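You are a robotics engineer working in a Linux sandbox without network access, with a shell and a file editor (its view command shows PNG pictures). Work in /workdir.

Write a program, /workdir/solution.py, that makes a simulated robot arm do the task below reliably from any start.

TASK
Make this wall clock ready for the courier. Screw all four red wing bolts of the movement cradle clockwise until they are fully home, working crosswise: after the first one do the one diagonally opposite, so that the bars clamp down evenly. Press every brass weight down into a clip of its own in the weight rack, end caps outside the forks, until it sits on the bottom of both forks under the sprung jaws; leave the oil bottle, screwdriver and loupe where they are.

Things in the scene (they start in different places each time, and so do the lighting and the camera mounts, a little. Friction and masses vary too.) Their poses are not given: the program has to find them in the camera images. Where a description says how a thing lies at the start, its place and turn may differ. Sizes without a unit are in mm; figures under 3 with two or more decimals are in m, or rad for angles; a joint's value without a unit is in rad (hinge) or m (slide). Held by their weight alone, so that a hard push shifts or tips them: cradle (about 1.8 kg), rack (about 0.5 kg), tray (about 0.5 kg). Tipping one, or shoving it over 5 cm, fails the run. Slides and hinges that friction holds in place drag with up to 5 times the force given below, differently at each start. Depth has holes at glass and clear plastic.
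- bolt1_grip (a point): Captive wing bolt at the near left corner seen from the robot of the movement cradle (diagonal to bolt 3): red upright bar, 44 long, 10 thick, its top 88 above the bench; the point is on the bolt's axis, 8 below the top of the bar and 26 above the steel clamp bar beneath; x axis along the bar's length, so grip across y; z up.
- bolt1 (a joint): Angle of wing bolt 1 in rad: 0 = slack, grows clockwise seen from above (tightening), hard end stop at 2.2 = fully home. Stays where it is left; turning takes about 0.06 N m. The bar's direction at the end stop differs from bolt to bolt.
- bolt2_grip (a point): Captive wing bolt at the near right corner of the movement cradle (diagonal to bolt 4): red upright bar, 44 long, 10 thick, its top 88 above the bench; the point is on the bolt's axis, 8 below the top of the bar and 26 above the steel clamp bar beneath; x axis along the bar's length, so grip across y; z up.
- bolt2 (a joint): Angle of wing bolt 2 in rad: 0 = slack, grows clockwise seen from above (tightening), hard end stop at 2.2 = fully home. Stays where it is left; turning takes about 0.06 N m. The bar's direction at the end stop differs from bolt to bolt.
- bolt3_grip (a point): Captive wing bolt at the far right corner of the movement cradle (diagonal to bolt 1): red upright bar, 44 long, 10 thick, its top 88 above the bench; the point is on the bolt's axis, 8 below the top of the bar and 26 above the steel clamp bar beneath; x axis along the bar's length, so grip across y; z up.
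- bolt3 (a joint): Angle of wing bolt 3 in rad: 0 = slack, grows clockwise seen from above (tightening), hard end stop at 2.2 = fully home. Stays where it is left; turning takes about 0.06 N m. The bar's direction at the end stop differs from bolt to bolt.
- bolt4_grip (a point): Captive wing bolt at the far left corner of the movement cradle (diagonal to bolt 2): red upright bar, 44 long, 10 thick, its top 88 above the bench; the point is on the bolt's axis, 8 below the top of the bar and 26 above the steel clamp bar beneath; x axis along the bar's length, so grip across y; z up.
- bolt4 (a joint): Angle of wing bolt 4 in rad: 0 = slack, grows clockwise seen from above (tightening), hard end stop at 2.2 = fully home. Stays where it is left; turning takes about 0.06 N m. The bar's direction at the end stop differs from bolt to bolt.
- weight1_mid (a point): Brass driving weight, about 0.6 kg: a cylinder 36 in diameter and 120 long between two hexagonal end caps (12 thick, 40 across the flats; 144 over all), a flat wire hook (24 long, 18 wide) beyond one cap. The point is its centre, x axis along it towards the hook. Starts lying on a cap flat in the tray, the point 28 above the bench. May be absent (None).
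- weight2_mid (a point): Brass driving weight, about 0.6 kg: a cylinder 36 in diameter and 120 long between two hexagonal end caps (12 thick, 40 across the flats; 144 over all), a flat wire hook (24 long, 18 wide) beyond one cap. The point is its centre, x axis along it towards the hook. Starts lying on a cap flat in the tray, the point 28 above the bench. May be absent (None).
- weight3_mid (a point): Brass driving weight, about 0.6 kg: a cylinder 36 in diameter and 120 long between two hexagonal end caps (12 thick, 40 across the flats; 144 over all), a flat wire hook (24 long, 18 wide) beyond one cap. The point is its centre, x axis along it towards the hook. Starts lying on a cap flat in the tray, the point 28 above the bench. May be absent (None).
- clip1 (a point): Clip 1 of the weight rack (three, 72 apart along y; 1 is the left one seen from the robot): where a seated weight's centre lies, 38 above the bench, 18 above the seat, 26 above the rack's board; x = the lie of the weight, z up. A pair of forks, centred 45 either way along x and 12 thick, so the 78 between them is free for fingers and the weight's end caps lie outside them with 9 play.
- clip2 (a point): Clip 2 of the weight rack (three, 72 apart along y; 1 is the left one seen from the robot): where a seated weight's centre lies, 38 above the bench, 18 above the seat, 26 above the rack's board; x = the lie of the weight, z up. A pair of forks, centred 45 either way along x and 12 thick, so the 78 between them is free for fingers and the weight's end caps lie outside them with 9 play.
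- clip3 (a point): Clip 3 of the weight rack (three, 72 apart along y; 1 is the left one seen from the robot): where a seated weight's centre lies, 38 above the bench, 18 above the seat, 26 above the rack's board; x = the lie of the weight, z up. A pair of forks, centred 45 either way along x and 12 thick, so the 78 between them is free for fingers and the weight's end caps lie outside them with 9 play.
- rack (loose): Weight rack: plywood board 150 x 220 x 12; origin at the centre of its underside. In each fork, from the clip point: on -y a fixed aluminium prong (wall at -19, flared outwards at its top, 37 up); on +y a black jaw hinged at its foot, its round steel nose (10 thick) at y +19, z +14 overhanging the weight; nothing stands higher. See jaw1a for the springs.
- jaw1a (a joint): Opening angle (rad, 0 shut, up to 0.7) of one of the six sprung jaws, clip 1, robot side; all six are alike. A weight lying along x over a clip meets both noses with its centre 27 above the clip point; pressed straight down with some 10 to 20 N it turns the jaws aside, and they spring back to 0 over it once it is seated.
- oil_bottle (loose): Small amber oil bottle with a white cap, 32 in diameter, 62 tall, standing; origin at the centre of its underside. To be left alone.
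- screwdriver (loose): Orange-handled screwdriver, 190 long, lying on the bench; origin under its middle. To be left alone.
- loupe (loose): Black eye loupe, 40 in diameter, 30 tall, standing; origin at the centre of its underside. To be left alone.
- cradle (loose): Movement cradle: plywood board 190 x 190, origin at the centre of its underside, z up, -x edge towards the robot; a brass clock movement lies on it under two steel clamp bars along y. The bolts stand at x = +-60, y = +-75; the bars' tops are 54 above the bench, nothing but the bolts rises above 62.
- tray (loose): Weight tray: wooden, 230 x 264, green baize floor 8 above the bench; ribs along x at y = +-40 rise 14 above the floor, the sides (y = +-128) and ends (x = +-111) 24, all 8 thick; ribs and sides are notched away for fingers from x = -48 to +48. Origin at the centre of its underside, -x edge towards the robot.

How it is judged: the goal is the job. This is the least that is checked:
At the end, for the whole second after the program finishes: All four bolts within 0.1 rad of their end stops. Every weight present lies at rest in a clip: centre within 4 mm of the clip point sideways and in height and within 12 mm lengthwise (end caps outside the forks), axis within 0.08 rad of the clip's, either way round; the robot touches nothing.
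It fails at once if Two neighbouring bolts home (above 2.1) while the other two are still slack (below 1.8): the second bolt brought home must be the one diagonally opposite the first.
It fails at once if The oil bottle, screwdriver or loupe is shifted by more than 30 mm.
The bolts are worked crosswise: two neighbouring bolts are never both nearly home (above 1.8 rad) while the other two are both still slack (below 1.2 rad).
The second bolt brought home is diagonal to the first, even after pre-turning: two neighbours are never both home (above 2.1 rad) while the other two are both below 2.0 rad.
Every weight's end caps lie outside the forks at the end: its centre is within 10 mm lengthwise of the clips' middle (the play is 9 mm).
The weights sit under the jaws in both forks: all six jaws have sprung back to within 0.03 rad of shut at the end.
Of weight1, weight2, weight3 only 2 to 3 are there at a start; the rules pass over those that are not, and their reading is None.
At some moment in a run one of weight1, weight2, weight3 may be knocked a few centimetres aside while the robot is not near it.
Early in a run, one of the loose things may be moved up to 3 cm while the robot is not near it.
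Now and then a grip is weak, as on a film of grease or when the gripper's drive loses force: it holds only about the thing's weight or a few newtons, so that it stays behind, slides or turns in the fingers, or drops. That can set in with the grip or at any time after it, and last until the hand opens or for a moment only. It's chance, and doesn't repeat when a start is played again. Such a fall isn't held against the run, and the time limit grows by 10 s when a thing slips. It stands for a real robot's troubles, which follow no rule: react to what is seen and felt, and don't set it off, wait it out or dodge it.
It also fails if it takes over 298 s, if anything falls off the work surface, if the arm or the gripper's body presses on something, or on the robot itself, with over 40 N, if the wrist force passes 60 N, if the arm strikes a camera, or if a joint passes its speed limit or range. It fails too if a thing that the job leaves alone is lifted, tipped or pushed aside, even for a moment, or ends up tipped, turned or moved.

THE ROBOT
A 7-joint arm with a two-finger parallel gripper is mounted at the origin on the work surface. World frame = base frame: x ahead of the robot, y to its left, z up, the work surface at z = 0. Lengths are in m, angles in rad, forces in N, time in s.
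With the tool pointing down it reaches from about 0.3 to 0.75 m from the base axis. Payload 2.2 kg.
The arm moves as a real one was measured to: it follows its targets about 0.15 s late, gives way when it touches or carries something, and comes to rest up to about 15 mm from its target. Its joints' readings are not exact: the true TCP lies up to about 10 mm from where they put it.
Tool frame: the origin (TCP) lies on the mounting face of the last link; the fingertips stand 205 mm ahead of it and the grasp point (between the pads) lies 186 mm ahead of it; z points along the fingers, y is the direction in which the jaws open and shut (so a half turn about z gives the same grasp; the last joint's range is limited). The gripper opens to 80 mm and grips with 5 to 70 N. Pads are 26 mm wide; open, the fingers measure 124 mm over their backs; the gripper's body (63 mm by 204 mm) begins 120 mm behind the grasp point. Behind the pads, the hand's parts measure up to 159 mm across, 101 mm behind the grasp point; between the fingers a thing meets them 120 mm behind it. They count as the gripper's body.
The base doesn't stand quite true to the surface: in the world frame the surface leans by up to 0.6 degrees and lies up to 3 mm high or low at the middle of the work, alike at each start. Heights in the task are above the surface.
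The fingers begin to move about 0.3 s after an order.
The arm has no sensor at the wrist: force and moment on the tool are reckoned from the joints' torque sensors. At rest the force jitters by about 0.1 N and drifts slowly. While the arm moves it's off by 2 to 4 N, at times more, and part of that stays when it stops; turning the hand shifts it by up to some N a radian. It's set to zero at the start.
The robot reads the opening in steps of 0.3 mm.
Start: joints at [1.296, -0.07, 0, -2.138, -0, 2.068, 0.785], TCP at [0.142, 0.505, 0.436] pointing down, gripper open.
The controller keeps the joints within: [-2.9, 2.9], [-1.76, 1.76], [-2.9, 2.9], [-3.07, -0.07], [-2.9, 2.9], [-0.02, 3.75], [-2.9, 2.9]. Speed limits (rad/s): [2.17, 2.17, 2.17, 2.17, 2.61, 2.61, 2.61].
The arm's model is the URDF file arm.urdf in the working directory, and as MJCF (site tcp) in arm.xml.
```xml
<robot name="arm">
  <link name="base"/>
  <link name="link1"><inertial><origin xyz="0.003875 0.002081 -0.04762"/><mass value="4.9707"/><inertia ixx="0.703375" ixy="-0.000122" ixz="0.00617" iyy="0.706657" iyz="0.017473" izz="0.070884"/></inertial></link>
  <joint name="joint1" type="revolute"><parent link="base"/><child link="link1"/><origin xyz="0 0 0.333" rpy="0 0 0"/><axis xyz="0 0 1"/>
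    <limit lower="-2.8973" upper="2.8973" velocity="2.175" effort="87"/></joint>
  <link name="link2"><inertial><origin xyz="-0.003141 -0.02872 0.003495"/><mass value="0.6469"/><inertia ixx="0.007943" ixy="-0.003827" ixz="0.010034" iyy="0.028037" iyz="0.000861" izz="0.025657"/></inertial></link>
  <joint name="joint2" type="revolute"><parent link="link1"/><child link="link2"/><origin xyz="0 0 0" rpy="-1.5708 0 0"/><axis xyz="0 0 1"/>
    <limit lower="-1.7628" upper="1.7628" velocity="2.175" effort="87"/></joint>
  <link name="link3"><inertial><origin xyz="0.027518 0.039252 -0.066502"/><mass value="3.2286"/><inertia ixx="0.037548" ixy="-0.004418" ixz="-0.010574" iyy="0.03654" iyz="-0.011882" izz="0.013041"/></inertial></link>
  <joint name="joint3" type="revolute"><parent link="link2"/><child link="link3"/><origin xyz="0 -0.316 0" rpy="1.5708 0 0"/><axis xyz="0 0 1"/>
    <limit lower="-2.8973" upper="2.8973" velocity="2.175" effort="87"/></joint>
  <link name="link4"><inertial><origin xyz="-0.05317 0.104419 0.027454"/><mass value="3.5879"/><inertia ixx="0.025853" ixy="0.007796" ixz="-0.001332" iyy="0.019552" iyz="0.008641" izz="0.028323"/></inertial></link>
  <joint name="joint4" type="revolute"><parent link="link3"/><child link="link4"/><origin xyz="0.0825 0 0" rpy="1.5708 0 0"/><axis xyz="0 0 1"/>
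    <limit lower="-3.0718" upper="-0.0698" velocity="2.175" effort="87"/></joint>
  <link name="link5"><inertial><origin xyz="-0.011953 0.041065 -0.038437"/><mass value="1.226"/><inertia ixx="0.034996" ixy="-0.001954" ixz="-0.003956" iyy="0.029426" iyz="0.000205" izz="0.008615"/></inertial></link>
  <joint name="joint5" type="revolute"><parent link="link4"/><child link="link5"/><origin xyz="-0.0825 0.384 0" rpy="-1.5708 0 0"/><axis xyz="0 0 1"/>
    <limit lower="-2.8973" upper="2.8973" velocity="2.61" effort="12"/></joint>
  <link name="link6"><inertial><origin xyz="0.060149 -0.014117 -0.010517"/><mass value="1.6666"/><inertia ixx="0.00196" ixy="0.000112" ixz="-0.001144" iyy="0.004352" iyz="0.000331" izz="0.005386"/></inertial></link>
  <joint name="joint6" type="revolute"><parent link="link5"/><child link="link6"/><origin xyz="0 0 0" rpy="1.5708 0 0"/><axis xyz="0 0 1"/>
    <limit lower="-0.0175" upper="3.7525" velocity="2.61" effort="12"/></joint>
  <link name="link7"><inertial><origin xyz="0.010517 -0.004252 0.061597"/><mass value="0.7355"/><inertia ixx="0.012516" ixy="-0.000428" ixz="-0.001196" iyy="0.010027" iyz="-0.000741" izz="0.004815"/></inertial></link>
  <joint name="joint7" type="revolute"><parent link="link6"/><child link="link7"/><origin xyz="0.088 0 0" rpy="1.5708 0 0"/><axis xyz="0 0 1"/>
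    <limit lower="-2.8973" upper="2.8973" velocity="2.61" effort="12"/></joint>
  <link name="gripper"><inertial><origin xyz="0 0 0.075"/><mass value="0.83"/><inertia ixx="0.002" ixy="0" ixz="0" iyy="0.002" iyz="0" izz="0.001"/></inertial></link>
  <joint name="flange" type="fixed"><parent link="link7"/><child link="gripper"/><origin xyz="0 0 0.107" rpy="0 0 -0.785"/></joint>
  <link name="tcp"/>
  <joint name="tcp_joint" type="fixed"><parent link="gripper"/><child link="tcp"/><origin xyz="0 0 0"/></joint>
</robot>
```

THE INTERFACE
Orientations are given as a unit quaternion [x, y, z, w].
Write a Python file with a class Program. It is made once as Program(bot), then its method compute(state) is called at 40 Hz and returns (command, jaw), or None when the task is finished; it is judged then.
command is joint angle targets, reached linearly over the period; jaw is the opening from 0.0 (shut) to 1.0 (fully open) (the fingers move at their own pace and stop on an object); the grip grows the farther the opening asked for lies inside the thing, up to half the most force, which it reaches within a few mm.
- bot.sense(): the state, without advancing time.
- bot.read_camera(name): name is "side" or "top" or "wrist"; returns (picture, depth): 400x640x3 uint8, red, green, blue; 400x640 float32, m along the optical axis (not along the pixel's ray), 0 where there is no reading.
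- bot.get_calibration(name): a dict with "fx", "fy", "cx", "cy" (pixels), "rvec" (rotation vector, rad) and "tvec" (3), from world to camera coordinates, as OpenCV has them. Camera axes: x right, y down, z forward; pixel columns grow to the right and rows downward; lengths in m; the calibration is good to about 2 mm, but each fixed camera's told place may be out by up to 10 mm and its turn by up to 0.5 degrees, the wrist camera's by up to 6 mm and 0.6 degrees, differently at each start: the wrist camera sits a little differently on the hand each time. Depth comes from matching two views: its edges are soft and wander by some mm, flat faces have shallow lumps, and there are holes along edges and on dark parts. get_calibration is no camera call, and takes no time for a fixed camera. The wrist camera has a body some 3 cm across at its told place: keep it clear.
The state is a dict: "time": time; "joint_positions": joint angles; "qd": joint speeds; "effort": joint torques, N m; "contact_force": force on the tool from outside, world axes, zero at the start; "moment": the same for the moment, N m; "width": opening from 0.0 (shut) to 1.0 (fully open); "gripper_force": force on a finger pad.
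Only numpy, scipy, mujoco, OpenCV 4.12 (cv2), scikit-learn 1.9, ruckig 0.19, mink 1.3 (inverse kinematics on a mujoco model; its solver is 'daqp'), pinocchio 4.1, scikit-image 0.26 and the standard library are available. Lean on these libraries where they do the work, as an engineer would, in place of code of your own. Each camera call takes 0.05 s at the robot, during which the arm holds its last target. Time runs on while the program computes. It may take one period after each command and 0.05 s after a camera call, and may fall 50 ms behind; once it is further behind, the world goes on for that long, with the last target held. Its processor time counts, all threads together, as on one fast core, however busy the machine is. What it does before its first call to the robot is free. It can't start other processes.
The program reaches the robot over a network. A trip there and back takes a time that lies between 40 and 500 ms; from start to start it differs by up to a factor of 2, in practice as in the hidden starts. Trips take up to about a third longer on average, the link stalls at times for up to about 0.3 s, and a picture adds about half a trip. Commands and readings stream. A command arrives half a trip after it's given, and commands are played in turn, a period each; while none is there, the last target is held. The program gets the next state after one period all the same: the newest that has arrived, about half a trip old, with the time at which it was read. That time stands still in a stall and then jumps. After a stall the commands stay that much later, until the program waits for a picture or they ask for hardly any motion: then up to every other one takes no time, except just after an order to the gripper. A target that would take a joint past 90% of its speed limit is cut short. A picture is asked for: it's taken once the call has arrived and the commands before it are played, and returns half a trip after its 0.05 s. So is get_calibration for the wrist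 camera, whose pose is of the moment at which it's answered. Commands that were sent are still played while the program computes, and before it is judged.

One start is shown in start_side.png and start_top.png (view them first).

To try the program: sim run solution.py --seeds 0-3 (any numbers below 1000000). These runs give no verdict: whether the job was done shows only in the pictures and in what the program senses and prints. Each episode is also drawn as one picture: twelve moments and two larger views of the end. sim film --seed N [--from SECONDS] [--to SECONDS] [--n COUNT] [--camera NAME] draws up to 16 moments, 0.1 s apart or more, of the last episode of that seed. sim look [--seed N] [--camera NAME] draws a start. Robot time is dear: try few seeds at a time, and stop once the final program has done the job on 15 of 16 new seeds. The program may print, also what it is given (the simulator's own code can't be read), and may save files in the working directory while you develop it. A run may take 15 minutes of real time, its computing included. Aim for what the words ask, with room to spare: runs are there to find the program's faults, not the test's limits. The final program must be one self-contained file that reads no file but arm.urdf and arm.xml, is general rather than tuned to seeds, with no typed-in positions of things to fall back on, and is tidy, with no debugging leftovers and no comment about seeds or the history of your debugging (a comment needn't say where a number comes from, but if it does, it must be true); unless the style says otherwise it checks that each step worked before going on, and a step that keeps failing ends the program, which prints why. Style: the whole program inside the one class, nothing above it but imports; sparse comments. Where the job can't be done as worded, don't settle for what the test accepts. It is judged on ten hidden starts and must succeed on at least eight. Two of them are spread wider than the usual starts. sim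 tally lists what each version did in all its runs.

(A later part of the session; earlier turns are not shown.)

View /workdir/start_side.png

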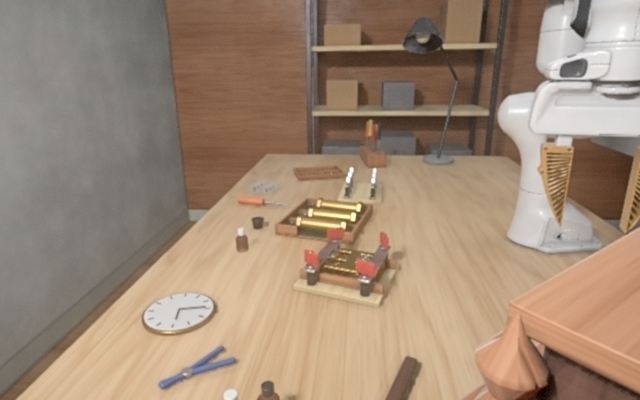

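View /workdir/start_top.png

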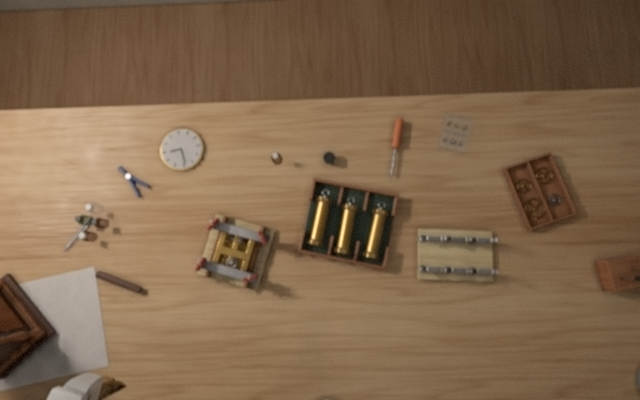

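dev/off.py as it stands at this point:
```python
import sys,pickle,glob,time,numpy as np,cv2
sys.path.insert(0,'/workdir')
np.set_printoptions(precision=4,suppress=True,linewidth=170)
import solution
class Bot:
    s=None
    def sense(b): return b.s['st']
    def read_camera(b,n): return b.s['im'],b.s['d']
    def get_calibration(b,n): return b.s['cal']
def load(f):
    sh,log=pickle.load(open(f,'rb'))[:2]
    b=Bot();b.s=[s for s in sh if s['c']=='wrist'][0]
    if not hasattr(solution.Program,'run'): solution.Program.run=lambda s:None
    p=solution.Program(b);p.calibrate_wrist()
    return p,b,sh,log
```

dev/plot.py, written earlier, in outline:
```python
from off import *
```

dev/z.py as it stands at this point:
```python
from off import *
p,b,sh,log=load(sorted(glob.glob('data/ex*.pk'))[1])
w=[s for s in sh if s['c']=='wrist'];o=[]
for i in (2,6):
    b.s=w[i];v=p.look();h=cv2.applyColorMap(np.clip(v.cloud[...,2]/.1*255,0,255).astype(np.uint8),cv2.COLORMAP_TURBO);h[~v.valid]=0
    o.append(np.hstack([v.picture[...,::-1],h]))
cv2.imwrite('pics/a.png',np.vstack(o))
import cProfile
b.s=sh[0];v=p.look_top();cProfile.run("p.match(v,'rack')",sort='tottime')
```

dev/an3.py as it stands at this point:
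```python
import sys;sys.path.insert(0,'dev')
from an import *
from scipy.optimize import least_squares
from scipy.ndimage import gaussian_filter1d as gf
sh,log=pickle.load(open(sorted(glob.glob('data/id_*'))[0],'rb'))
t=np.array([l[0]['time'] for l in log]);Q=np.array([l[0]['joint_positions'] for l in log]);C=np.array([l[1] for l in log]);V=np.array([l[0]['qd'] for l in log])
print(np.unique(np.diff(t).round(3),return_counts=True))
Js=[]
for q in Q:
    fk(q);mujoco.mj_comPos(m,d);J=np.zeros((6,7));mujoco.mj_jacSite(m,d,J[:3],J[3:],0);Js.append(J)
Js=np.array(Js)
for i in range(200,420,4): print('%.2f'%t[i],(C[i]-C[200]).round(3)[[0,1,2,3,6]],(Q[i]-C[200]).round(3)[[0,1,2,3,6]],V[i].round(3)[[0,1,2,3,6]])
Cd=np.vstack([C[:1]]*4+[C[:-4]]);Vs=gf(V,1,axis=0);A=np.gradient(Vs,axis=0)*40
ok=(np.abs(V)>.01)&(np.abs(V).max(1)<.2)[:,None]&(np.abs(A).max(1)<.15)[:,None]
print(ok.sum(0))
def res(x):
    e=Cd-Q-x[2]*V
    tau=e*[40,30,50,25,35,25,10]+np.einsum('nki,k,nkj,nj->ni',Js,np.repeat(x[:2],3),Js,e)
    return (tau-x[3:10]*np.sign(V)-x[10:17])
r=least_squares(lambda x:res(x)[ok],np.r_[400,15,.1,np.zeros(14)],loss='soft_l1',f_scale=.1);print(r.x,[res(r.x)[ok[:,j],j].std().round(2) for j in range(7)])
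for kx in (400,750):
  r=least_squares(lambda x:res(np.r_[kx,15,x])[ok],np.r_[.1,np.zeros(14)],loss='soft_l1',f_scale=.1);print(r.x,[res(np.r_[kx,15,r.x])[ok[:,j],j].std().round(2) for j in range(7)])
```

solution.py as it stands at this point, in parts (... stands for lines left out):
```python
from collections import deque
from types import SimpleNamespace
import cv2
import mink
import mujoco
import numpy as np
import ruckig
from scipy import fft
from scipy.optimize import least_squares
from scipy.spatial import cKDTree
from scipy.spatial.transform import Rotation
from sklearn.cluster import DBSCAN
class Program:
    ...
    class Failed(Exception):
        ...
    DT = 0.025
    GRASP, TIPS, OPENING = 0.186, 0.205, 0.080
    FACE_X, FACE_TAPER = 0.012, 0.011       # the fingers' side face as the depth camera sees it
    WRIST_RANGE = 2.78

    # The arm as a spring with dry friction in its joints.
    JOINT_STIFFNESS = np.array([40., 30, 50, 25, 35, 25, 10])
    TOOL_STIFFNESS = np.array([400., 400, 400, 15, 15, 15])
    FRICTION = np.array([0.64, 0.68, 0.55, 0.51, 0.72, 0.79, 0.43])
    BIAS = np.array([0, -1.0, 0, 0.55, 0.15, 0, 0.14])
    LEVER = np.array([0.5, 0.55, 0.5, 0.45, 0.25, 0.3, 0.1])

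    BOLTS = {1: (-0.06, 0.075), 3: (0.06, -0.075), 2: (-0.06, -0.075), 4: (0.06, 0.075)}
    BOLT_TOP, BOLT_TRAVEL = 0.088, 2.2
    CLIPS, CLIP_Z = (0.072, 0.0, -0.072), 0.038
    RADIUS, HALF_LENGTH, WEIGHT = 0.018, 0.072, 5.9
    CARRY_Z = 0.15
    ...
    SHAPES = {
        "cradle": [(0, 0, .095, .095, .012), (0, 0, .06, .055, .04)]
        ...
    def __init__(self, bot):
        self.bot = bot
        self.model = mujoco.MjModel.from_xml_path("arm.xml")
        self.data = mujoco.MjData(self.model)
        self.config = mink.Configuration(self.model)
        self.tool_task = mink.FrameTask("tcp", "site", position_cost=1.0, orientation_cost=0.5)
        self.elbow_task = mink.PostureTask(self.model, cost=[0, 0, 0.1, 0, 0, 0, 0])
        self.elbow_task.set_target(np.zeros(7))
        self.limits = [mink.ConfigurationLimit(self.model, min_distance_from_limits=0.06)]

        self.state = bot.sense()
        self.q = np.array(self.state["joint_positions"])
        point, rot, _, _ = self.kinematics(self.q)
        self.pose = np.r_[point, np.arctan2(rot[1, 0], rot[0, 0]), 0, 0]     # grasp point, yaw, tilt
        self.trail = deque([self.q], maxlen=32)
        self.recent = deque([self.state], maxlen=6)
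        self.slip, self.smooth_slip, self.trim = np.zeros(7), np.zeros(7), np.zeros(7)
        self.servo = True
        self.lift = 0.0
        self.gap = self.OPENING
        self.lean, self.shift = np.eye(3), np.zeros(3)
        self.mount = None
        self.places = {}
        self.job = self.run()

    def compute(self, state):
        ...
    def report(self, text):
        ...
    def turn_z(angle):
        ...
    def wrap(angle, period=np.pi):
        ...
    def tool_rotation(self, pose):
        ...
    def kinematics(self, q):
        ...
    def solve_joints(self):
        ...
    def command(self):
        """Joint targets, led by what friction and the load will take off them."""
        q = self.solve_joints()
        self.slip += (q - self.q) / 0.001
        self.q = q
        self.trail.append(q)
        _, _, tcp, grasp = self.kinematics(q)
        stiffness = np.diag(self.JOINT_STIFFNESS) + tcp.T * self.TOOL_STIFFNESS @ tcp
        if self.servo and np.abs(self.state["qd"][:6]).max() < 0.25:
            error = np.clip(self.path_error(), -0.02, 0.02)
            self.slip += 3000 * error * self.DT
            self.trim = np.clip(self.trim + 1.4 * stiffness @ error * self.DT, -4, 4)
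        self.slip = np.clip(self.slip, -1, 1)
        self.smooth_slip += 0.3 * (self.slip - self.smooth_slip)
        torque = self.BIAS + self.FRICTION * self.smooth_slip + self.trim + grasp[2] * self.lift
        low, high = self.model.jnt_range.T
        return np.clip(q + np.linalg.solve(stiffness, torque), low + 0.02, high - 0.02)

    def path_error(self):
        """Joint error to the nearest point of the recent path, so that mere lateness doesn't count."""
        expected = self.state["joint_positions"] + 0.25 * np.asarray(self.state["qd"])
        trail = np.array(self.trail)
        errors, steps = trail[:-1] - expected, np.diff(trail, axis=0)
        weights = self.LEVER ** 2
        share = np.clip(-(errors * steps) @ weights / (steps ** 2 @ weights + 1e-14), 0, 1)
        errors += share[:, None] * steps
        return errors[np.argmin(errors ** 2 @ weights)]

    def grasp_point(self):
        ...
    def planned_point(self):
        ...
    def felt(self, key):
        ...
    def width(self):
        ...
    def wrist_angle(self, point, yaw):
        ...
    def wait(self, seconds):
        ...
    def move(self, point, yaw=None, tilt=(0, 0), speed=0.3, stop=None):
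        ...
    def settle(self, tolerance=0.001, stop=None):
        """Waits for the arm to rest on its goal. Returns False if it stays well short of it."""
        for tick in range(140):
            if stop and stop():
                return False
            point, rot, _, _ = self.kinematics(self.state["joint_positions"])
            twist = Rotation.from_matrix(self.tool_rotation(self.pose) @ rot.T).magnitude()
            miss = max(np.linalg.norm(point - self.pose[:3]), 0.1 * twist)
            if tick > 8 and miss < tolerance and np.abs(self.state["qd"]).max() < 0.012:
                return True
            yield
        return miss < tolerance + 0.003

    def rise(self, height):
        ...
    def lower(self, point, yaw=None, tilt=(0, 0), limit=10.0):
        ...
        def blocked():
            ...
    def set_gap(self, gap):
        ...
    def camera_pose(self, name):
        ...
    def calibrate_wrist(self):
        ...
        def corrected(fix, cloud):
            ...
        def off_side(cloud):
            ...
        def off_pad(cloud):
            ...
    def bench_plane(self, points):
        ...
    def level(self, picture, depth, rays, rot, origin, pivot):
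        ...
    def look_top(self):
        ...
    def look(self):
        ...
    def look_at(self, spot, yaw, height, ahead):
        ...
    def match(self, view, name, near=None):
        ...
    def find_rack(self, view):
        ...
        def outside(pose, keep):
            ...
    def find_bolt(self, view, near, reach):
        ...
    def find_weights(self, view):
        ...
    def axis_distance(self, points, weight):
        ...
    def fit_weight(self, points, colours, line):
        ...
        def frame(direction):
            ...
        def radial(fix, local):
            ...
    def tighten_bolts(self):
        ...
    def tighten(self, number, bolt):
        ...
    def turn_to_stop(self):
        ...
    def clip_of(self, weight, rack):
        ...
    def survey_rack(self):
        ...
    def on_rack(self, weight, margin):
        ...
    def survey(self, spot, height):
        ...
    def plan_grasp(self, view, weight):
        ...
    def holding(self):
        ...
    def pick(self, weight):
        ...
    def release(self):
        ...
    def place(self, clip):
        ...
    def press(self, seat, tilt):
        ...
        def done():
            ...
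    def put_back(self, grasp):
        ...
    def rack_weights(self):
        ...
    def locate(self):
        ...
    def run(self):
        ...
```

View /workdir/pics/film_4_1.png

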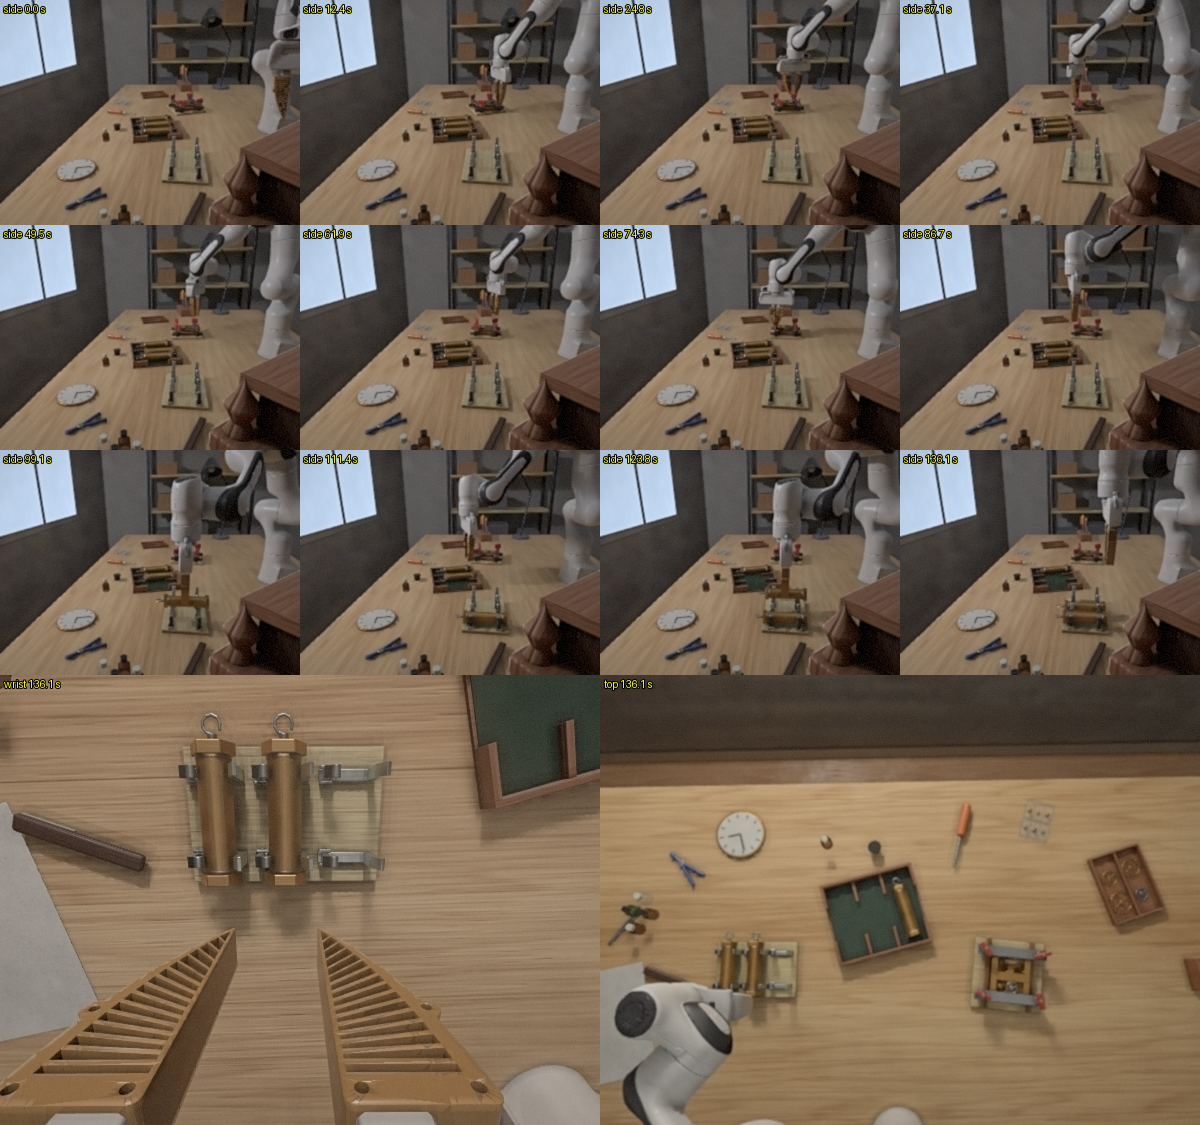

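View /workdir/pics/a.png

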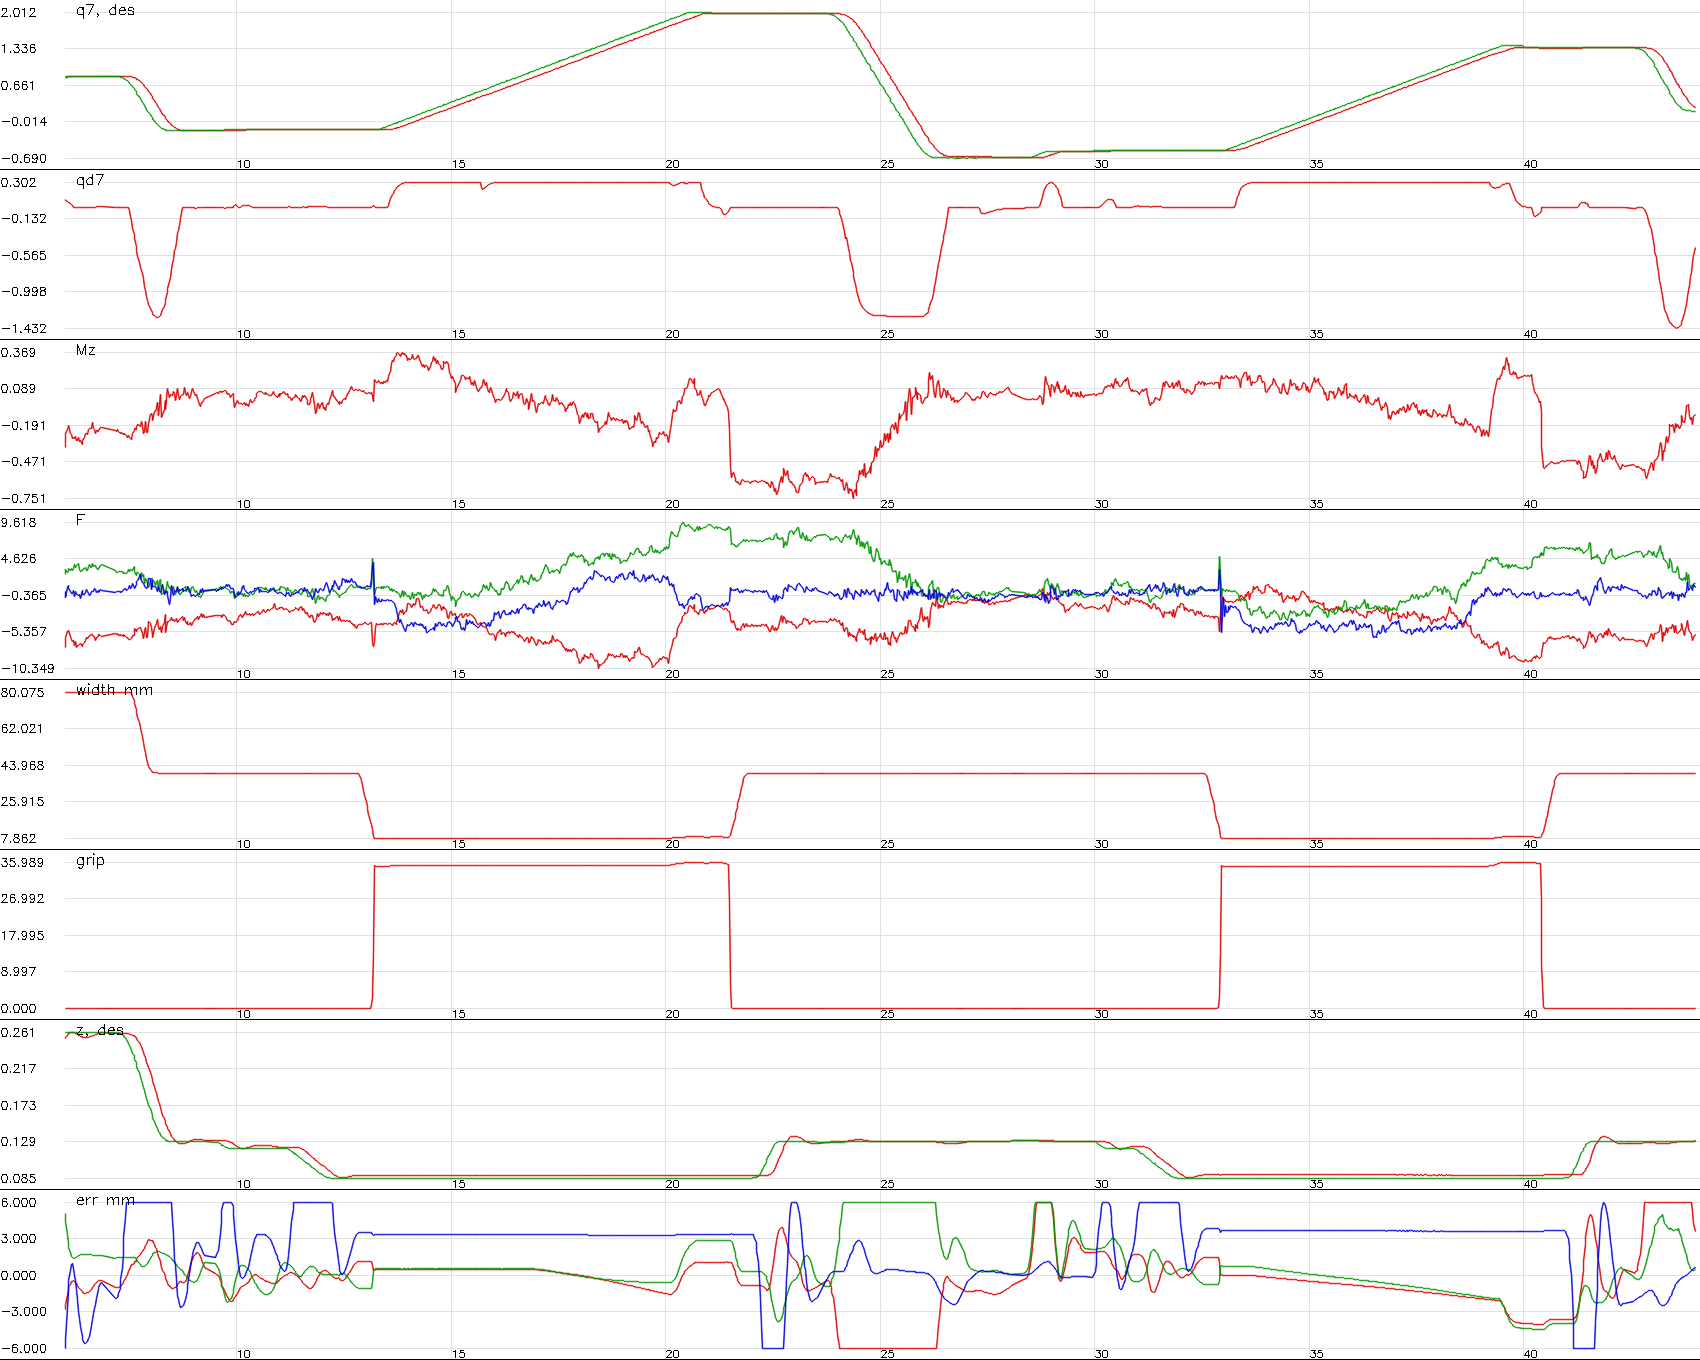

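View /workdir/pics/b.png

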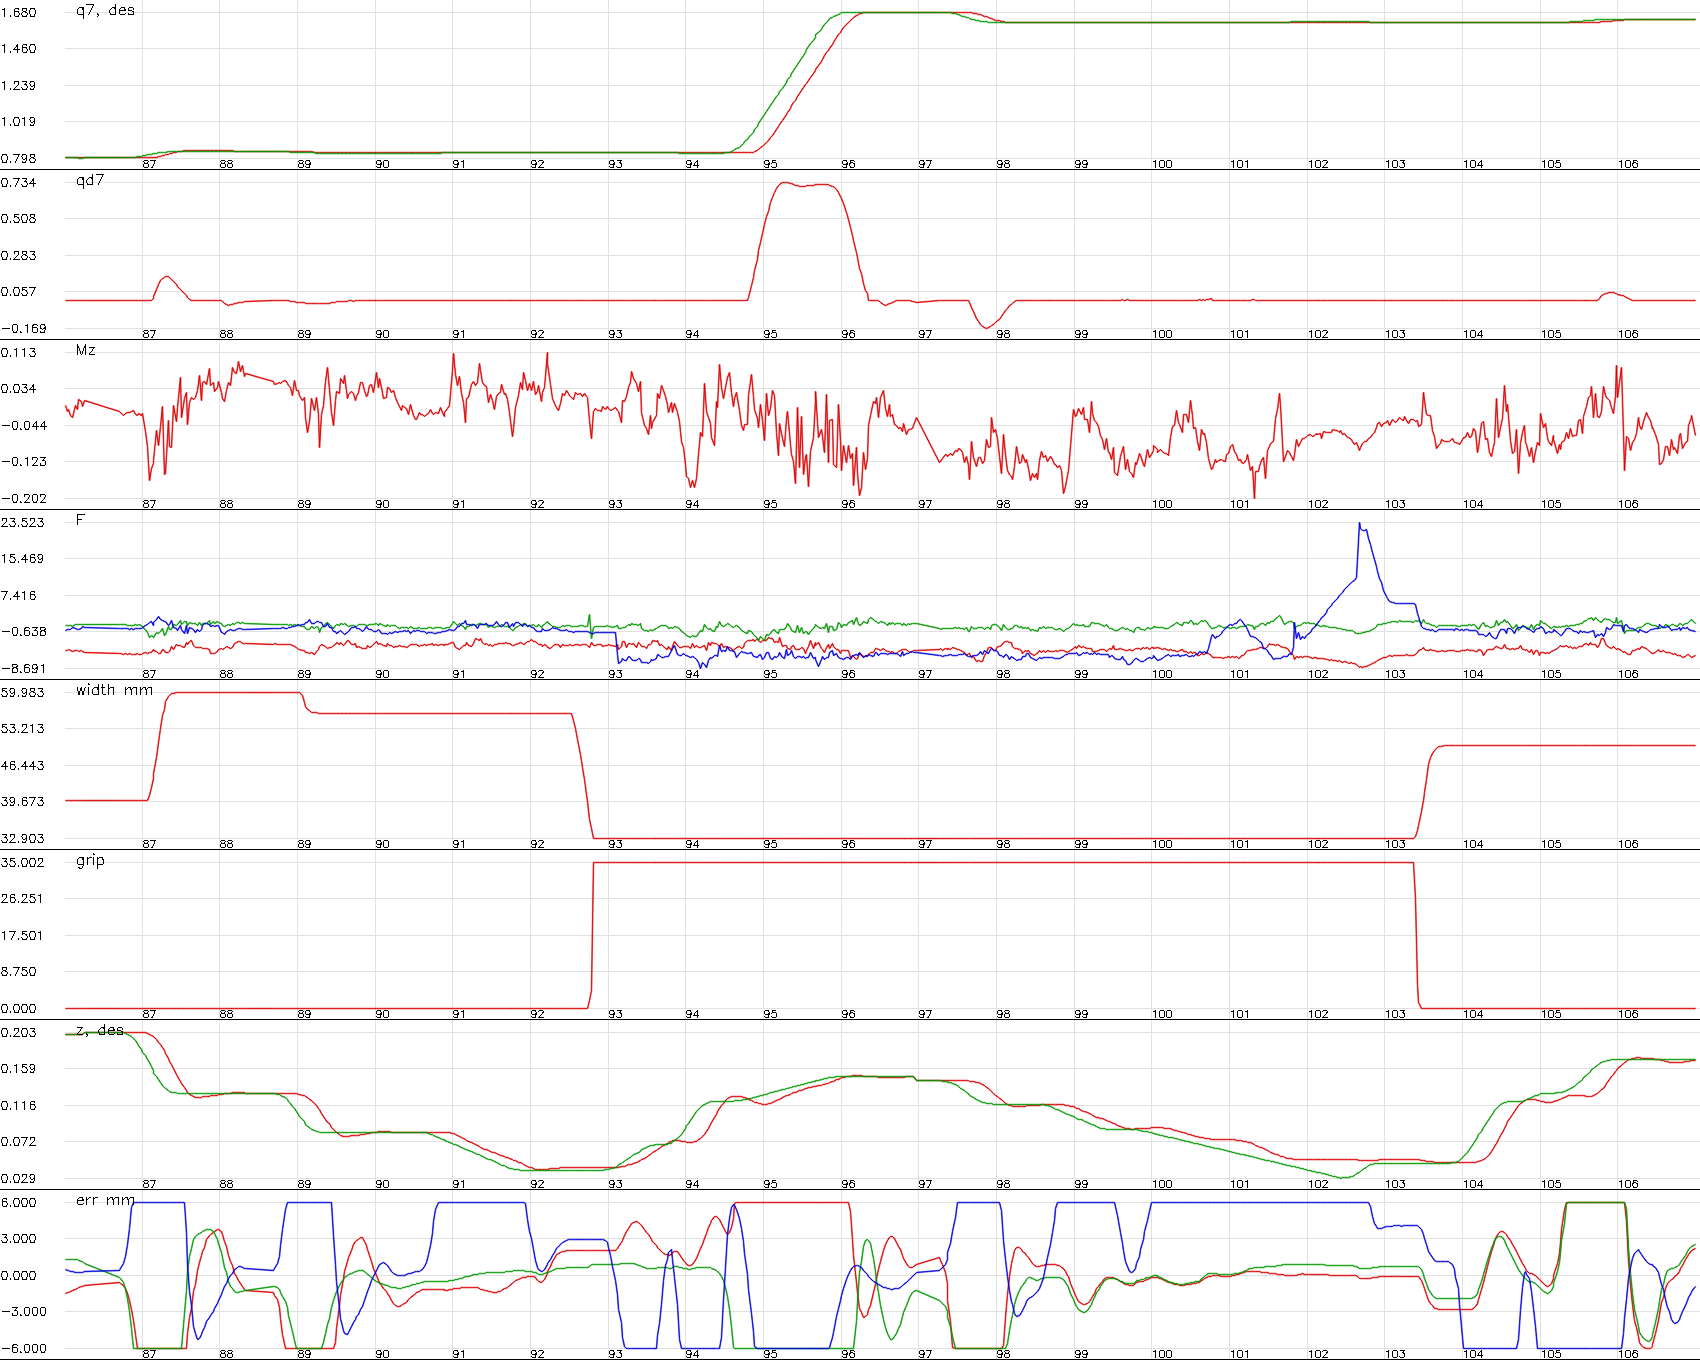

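```bash
cd /workdir; cat > dev/stop.py <<'E'
from off import *
from plot import plot
def segs(log):
    g=np.array([l[2]==0 and l[0]['width']<.25 for l in log]);e=np.flatnonzero(np.diff(g.astype(int)))
    return [log[a+6:b] for a,b in zip(e[::2],e[1::2])]
if __name__=='__main__':
  ims=[]
  for f in sys.argv[1:]:
    sh,log=pickle.load(open(f,'rb'));L=sum(segs(log),[]);t=np.arange(len(L))/40;g=lambda k:np.array([l[0][k] for l in L])
    plot([('qd7',g('qd')[:,6]),('Mz',g('moment')[:,2]),('width',g('width')*80),('grip',g('gripper_force'))]+([('F',g('contact_force'))] if len(sys.argv)<4 else []),t,'pics/a.png',H=200 if len(sys.argv)<3 else 110);ims.append(cv2.imread('pics/a.png'))
  cv2.imwrite('pics/a.png',np.vstack(ims))
E
python dev/stop.py data/r_1799219185878.pk
cat > dev/an5.py <<'E'
from off import *
from scipy.optimize import least_squares
from scipy.ndimage import gaussian_filter1d as gf, maximum_filter1d as mf
import mujoco
p,b,sh,log=load(sys.argv[1])
Q=np.array([l[0]['joint_positions'] for l in log]);C=np.array([l[1] for l in log]);V=np.array([l[0]['qd'] for l in log]);free=np.array([l[0]['gripper_force']==0 for l in log])
Js=np.array([p.kinematics(q)[2] for q in Q]);A=np.gradient(gf(V,1,axis=0),axis=0)*40
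Ms=[]
for q in Q:
    p.data.qpos[:]=q;mujoco.mj_forward(p.model,p.data);M=np.zeros((7,7))
    for j in range(7): r=np.zeros(7);mujoco.mj_mulM(p.model,p.data,r,np.eye(7)[j]);M[j]=r
    Ms.append(M)
MA=np.einsum('nij,nj->ni',np.array(Ms),A)
ok=(np.abs(V)>.004)&(mf(np.abs(V).max(1),9)<.12)[:,None]&free[:,None];print(ok.sum(0))
for dl in (3,4,5,6,7):
  Cd=np.vstack([C[:1]]*dl+[C[:-dl]])
  def res(x,kx):
    e=Cd-Q-x[0]*V
    tau=e*[40,30,50,25,35,25,10]+np.einsum('nki,k,nkj,nj->ni',Js,np.repeat([kx,15],3),Js,e)
    return tau-MA-x[1:8]*np.sign(V)-x[8:]
  for kx in (400,):
    r=least_squares(lambda x:res(x,kx)[ok],np.r_[.1,np.zeros(14)],loss='soft_l1',f_scale=.1);print(dl,kx,r.x.round(2),np.array([np.median(abs(res(r.x,kx)[ok[:,j],j])) for j in range(7)]).round(2))
_,_,J,G=p.kinematics(Q[4050]);K=np.diag(p.JOINT_STIFFNESS)+J.T*p.TOOL_STIFFNESS@J;print(1/np.diag(G@np.linalg.solve(K,G.T)))
print(np.array([l[5] for l in log[::150]]).round(2))
E
python dev/an5.py data/r_1799219185878.pk
```

View /workdir/pics/a.png

```text
[233 795 227 489 141 657 304]
3 400 [ 0.06  0.6   0.97  0.58  0.74  0.86  0.99  0.55  0.11 -0.83  0.01  0.38  0.2  -0.06  0.13] [0.13 0.34 0.2  0.23 0.07 0.15 0.04]
4 400 [ 0.06  0.61  0.96  0.59  0.72  0.86  0.98  0.55  0.12 -0.85  0.02  0.39  0.19 -0.06  0.14] [0.11 0.26 0.18 0.18 0.06 0.12 0.04]
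5 400 [ 0.06  0.63  0.93  0.6   0.69  0.86  0.97  0.55  0.13 -0.87  0.03  0.42  0.19 -0.06  0.14] [0.11 0.21 0.15 0.13 0.06 0.11 0.04]
6 400 [ 0.05  0.64  0.9   0.61  0.66  0.86  0.96  0.54  0.14 -0.9   0.04  0.44  0.18 -0.05  0.14] [0.11 0.16 0.14 0.11 0.07 0.11 0.03]
7 400 [ 0.04  0.65  0.89  0.62  0.65  0.86  0.96  0.54  0.14 -0.9   0.06  0.45  0.17 -0.05  0.14] [0.1  0.16 0.11 0.1  0.08 0.11 0.03]
[386.4501 382.7619 521.8492]
[[ 0.    0.    0.   -0.   -0.   -0.   -0.  ]
 [ 0.29 -0.03  0.39 -0.32  0.08 -0.06 -0.04]
 [ 0.11 -0.05  0.19 -0.05  0.1  -0.25  0.15]
 [ 0.   -0.53  0.1   0.48 -0.12  0.05  0.05]
 [ 0.   -0.53  0.1   0.48 -0.12  0.05  0.05]
 [ 0.   -0.53  0.1   0.48 -0.12  0.05  0.05]
 [ 0.03  0.58 -0.19 -0.53  0.31 -0.06  0.39]
 [ 0.22  0.31  0.26 -0.02 -0.08 -0.3   0.04]
 [ 0.29 -1.09  0.18  0.55 -0.18  0.11  0.05]
 [ 0.29 -1.09  0.18  0.55 -0.18  0.11  0.05]
 [ 0.29 -1.09  0.18  0.55 -0.18  0.11  0.05]
 [ 1.27 -0.41  1.    0.01  0.28  0.26  0.27]
 [ 0.36 -0.45  0.66 -0.1  -0.02  0.32  0.13]
 [ 0.38 -1.21  0.48  0.78 -0.01  0.43 -0.02]
 [ 0.38 -1.21  0.48  0.78 -0.01  0.43 -0.02]
 [ 0.38 -1.21  0.48  0.78 -0.01  0.43 -0.02]
 [ 0.25  0.07 -0.02 -0.41  0.02 -0.01  0.08]
 [ 0.12 -0.08  0.06 -0.6  -0.34 -0.02 -0.35]
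 [ 0.02 -1.28  0.07  0.81 -0.2   0.27  0.04]
 [ 0.02 -1.28  0.07  0.81 -0.2   0.27  0.04]
 [ 0.11 -0.68  0.06  0.28 -0.01  0.03  0.12]
 [-0.25 -0.22 -0.25 -0.16 -0.06  0.08  0.03]
 [ 0.24  0.36  0.04 -0.06  0.08 -0.32  0.05]
 [ 0.12 -0.05  0.27 -0.21  0.03 -0.09 -0.06]
 [ 0.01  2.14  0.04 -1.76  0.13 -0.35  0.04]
 [-0.21  1.29 -0.05 -1.42  0.17 -0.45 -0.04]
 [-0.27  0.32 -0.05 -0.59  0.23 -0.14  0.04]
 [-0.21  0.93 -0.1  -0.49  0.21  0.16  0.  ]
 [ 0.36 -0.02  0.19  0.15  0.17 -0.16  0.11]
 [-0.01 -0.19 -0.21 -0.06 -0.02  0.01  0.06]
 [-0.04  1.61 -0.26 -1.33  0.12 -0.21  0.06]
 [ 0.15  1.42  0.05 -1.37  0.12 -0.55  0.01]
 [ 0.14  0.73  0.06 -0.79  0.18 -0.11 -0.05]
 [-0.12  1.27 -0.1  -0.96  0.16 -0.   -0.04]]
```

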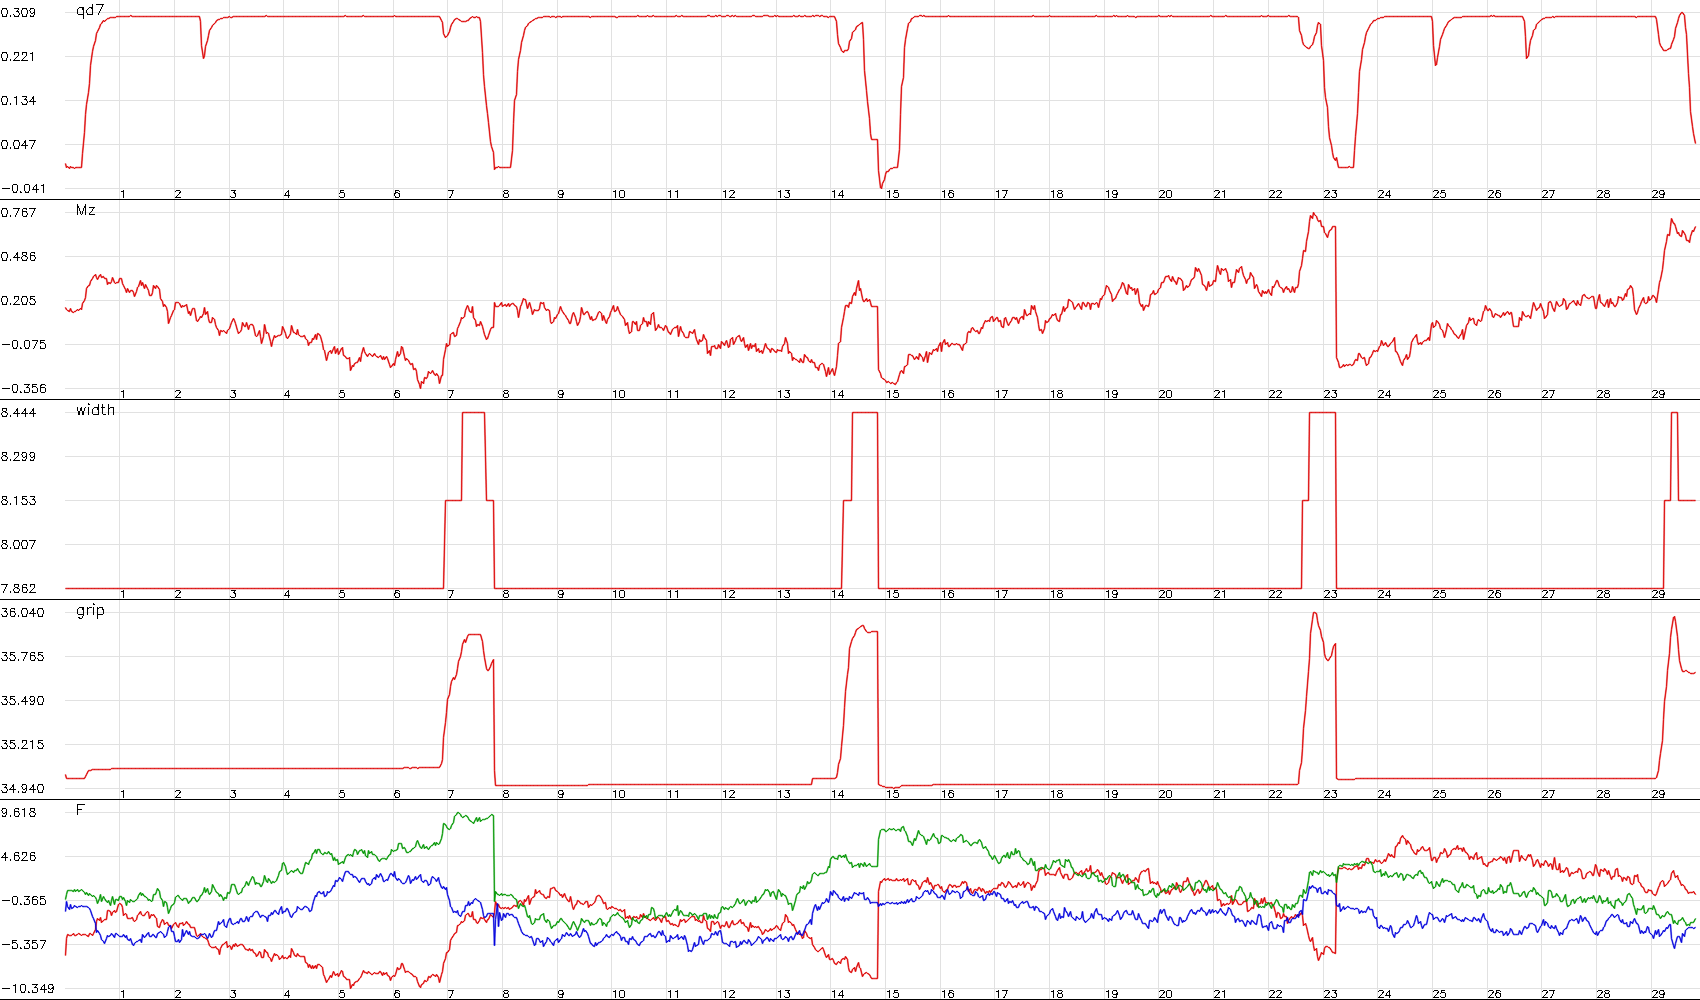

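```bash
cd /workdir; cat > dev/toy3.py <<'E'
import sys;sys.path.insert(0,'/workdir')
import numpy as np,mujoco,collections,solution
from multiprocessing import Pool
np.set_printoptions(precision=2,suppress=True,linewidth=160)
F=np.array([.65,.9,.62,.65,.86,.96,.54]);B=np.array([.14,-.9,.05,.45,.17,-.05,.14])
class Plant:
    def __init__(s,rng,q):
        s.m=mujoco.MjModel.from_xml_path('arm.xml');s.m.opt.gravity[:]=0;s.m.opt.timestep=.025/8;s.m.dof_frictionloss[:]=F*rng.uniform(.8,1.25,7);s.m.dof_solimp[:,:2]=.9999;s.m.dof_solref[:,0]=.007
        s.b=B+rng.normal(0,1,7)*[.15,.25,.15,.15,.1,.1,.03];s.d=mujoco.MjData(s.m);s.d.qpos[:]=q;s.Q=collections.deque([q]*rng.integers(3,12));s.t=0;mujoco.mj_forward(s.m,s.d)
    def sense(s): return dict(time=s.t,joint_positions=s.d.qpos.copy(),qd=s.d.qvel+np.random.normal(0,.0006,7),contact_force=np.zeros(3),width=1.)
    def step(s,c):
        s.Q.append(c);c=s.Q.popleft();J=np.zeros((6,7));mujoco.mj_jacSite(s.m,s.d,J[:3],J[3:],0);K=np.diag([40,30,50,25,35,25,10])+J.T*([400]*3+[15]*3)@J
        for i in range(8):
            s.d.qfrc_applied[:]=K@(c-s.d.qpos-.1*s.d.qvel)-s.b;mujoco.mj_step(s.m,s.d)
        s.t+=.025
class P(solution.Program):
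    def run(s):
        rng=s.rng
        for k in range(3):
            p=np.array([rng.uniform(.38,.65),rng.uniform(-.3,.3),.2]);y=rng.uniform(-.5,1.5)
            yield from s.move(p,y);t=s.state['time'];yield from s.settle(.006);t1=s.state['time']-t
            p=p+[.04,.005,-.08];yield from s.move(p,y+.05);t=s.state['time'];s.zs=[];yield from s.settle(.002);t2=s.state['time']-t;ov=p[2]-min(z[2] for z in s.zs)
            p=p-[0,0,.04];t=s.state['time'];s.zs=[];yield from s.lower(p);t3=s.state['time']-t;dev=max(np.linalg.norm((z-p)[:2]) for z in s.zs[12:])
            s.servo=False;yield from s.wait(.7);e=s.grasp_point()-p;s.servo=True
            s.out.append((t1,t2,t3,ov*1e3,dev*1e3,np.linalg.norm(e[:2])*1e3,abs(e[2])*1e3));yield from s.rise(.13)
def trial(a):
    seed,kw=a;rng=np.random.default_rng(seed);pl=Plant(rng,np.array([0,0,0,-2.1,0,2.1,.78]));p=P(pl);p.rng=rng;p.out=[];p.zs=[];p.__dict__.update(kw)
    while True:
        r=p.compute(pl.sense());p.zs.append(p.grasp_point())
        if r is None:return p.out
        pl.step(r[0])
if __name__=='__main__':
  with Pool(4) as pool:
    for kw in eval(sys.argv[1]):
        o=np.array(pool.map(trial,[(s,kw) for s in range(12)])).reshape(-1,7);print(kw,o.mean(0),o.max(0))
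E
python dev/toy3.py '[{}]'
python - <<'E'
s=open('solution.py').read()
s=s.replace("FRICTION = np.array([0.64, 0.68, 0.55, 0.51, 0.72, 0.79, 0.43])","FRICTION = np.array([0.55, 0.76, 0.53, 0.55, 0.73, 0.82, 0.46])\n    KS,KI,PR,VM,AF,KM=3000,1.4,.25,.25,0,1")
s=s.replace("[0, -1.0, 0, 0.55, 0.15, 0, 0.14]","[0.14, -0.9, 0.05, 0.45, 0.17, -0.05, 0.14]")
s=s.replace("""max() < 0.25:
            error = np.clip(self.path_error(), -0.02, 0.02)
            self.slip += 3000 * error * self.DT
            self.trim = np.clip(self.trim + 1.4 * stiffness @ error * self.DT, -4, 4)""","""max() < self.VM:
            error = np.clip(self.path_error(), -0.02, 0.02)
            self.slip += self.KS * error * self.DT
            self.trim = np.clip(self.trim + self.KI * stiffness @ error * self.DT, -4, 4)""")
s=s.replace("+ 0.25 * np.asarray","+ self.PR * np.asarray")
s=s.replace("""        low, high = self.model.jnt_range.T
""","""        inertial = np.zeros(7)
        mujoco.mj_forward(self.model, self.data)
        mujoco.mj_mulM(self.model, self.data, inertial, np.clip((self.trail[-1] - 2 * self.trail[-2] + self.trail[-3]) / self.DT ** 2, -3, 3))
        torque += self.AF * inertial
        low, high = self.model.jnt_range.T
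""").replace("deque([self.q], maxlen=32)","deque([self.q] * 3, maxlen=32)")
s=s.replace("""        for tick in range(140):
            if stop and stop():""","""        calm = 0
        for _ in range(140):
            if stop and stop():""").replace("""            if tick > 8 and miss < tolerance and np.abs(self.state["qd"]).max() < 0.012:
""","""            calm = calm + 1 if miss < tolerance and np.abs(self.state["qd"]).max() < 0.015 else 0
            if calm > 6:
""")
open('solution.py','w').write(s)
E
python dev/toy3.py '[{},dict(PR=0),dict(PR=.1),dict(AF=1),dict(PR=0,AF=1),dict(PR=0,AF=1,KI=.7),dict(PR=0,AF=1,KI=.7,KS=1500),dict(PR=0,AF=1,KI=1,VM=.05),dict(PR=.1,AF=1,KI=1,VM=.05),dict(PR=.1,AF=.5,KI=1,VM=.12)]'
```

```text
{} [0.51 1.31 1.75 9.31 1.63 0.52 1.49] [ 1.33  1.82  2.9  12.98  2.69  1.56  2.78]
{} [0.99 1.54 1.95 9.27 1.4  0.55 1.79] [ 1.73  2.3   3.   11.7   2.62  1.27  3.29]
{'PR': 0} [0.95 1.84 1.95 9.52 1.15 0.48 0.6 ] [ 1.35  2.85  2.63 10.76  3.29  1.02  2.25]
{'PR': 0.1} [0.9  1.65 1.66 9.41 1.11 0.37 0.74] [ 1.27  2.55  1.75 10.77  3.03  0.7   1.9 ]
{'AF': 1} [0.72 1.53 2.46 1.22 1.26 0.25 0.56] [1.7  1.85 2.82 4.28 1.85 0.74 2.02]
{'PR': 0, 'AF': 1} [0.62 1.45 2.08 2.61 1.07 0.35 0.37] [1.12 2.35 2.87 3.82 2.56 0.93 0.88]
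{'PR': 0, 'AF': 1, 'KI': 0.7} [0.57 1.2  2.18 2.8  1.34 0.31 0.89] [0.85 2.08 3.38 3.59 2.29 0.81 1.47]
{'PR': 0, 'AF': 1, 'KI': 0.7, 'KS': 1500} [0.56 1.26 2.24 2.85 1.39 0.44 0.71] [0.9  2.2  3.33 3.61 2.38 1.03 1.15]
{'PR': 0, 'AF': 1, 'KI': 1, 'VM': 0.05} [0.54 1.37 2.17 2.94 1.32 0.34 0.68] [0.8  2.25 3.05 3.65 2.59 0.68 1.51]
{'PR': 0.1, 'AF': 1, 'KI': 1, 'VM': 0.05} [0.53 1.29 2.19 2.9  1.36 0.32 0.61] [0.77 2.2  3.08 3.65 3.13 0.64 1.28]
{'PR': 0.1, 'AF': 0.5, 'KI': 1, 'VM': 0.12} [0.55 1.43 2.   4.8  1.22 0.17 0.54] [0.88 1.95 3.13 6.13 2.48 0.4  1.27]
```

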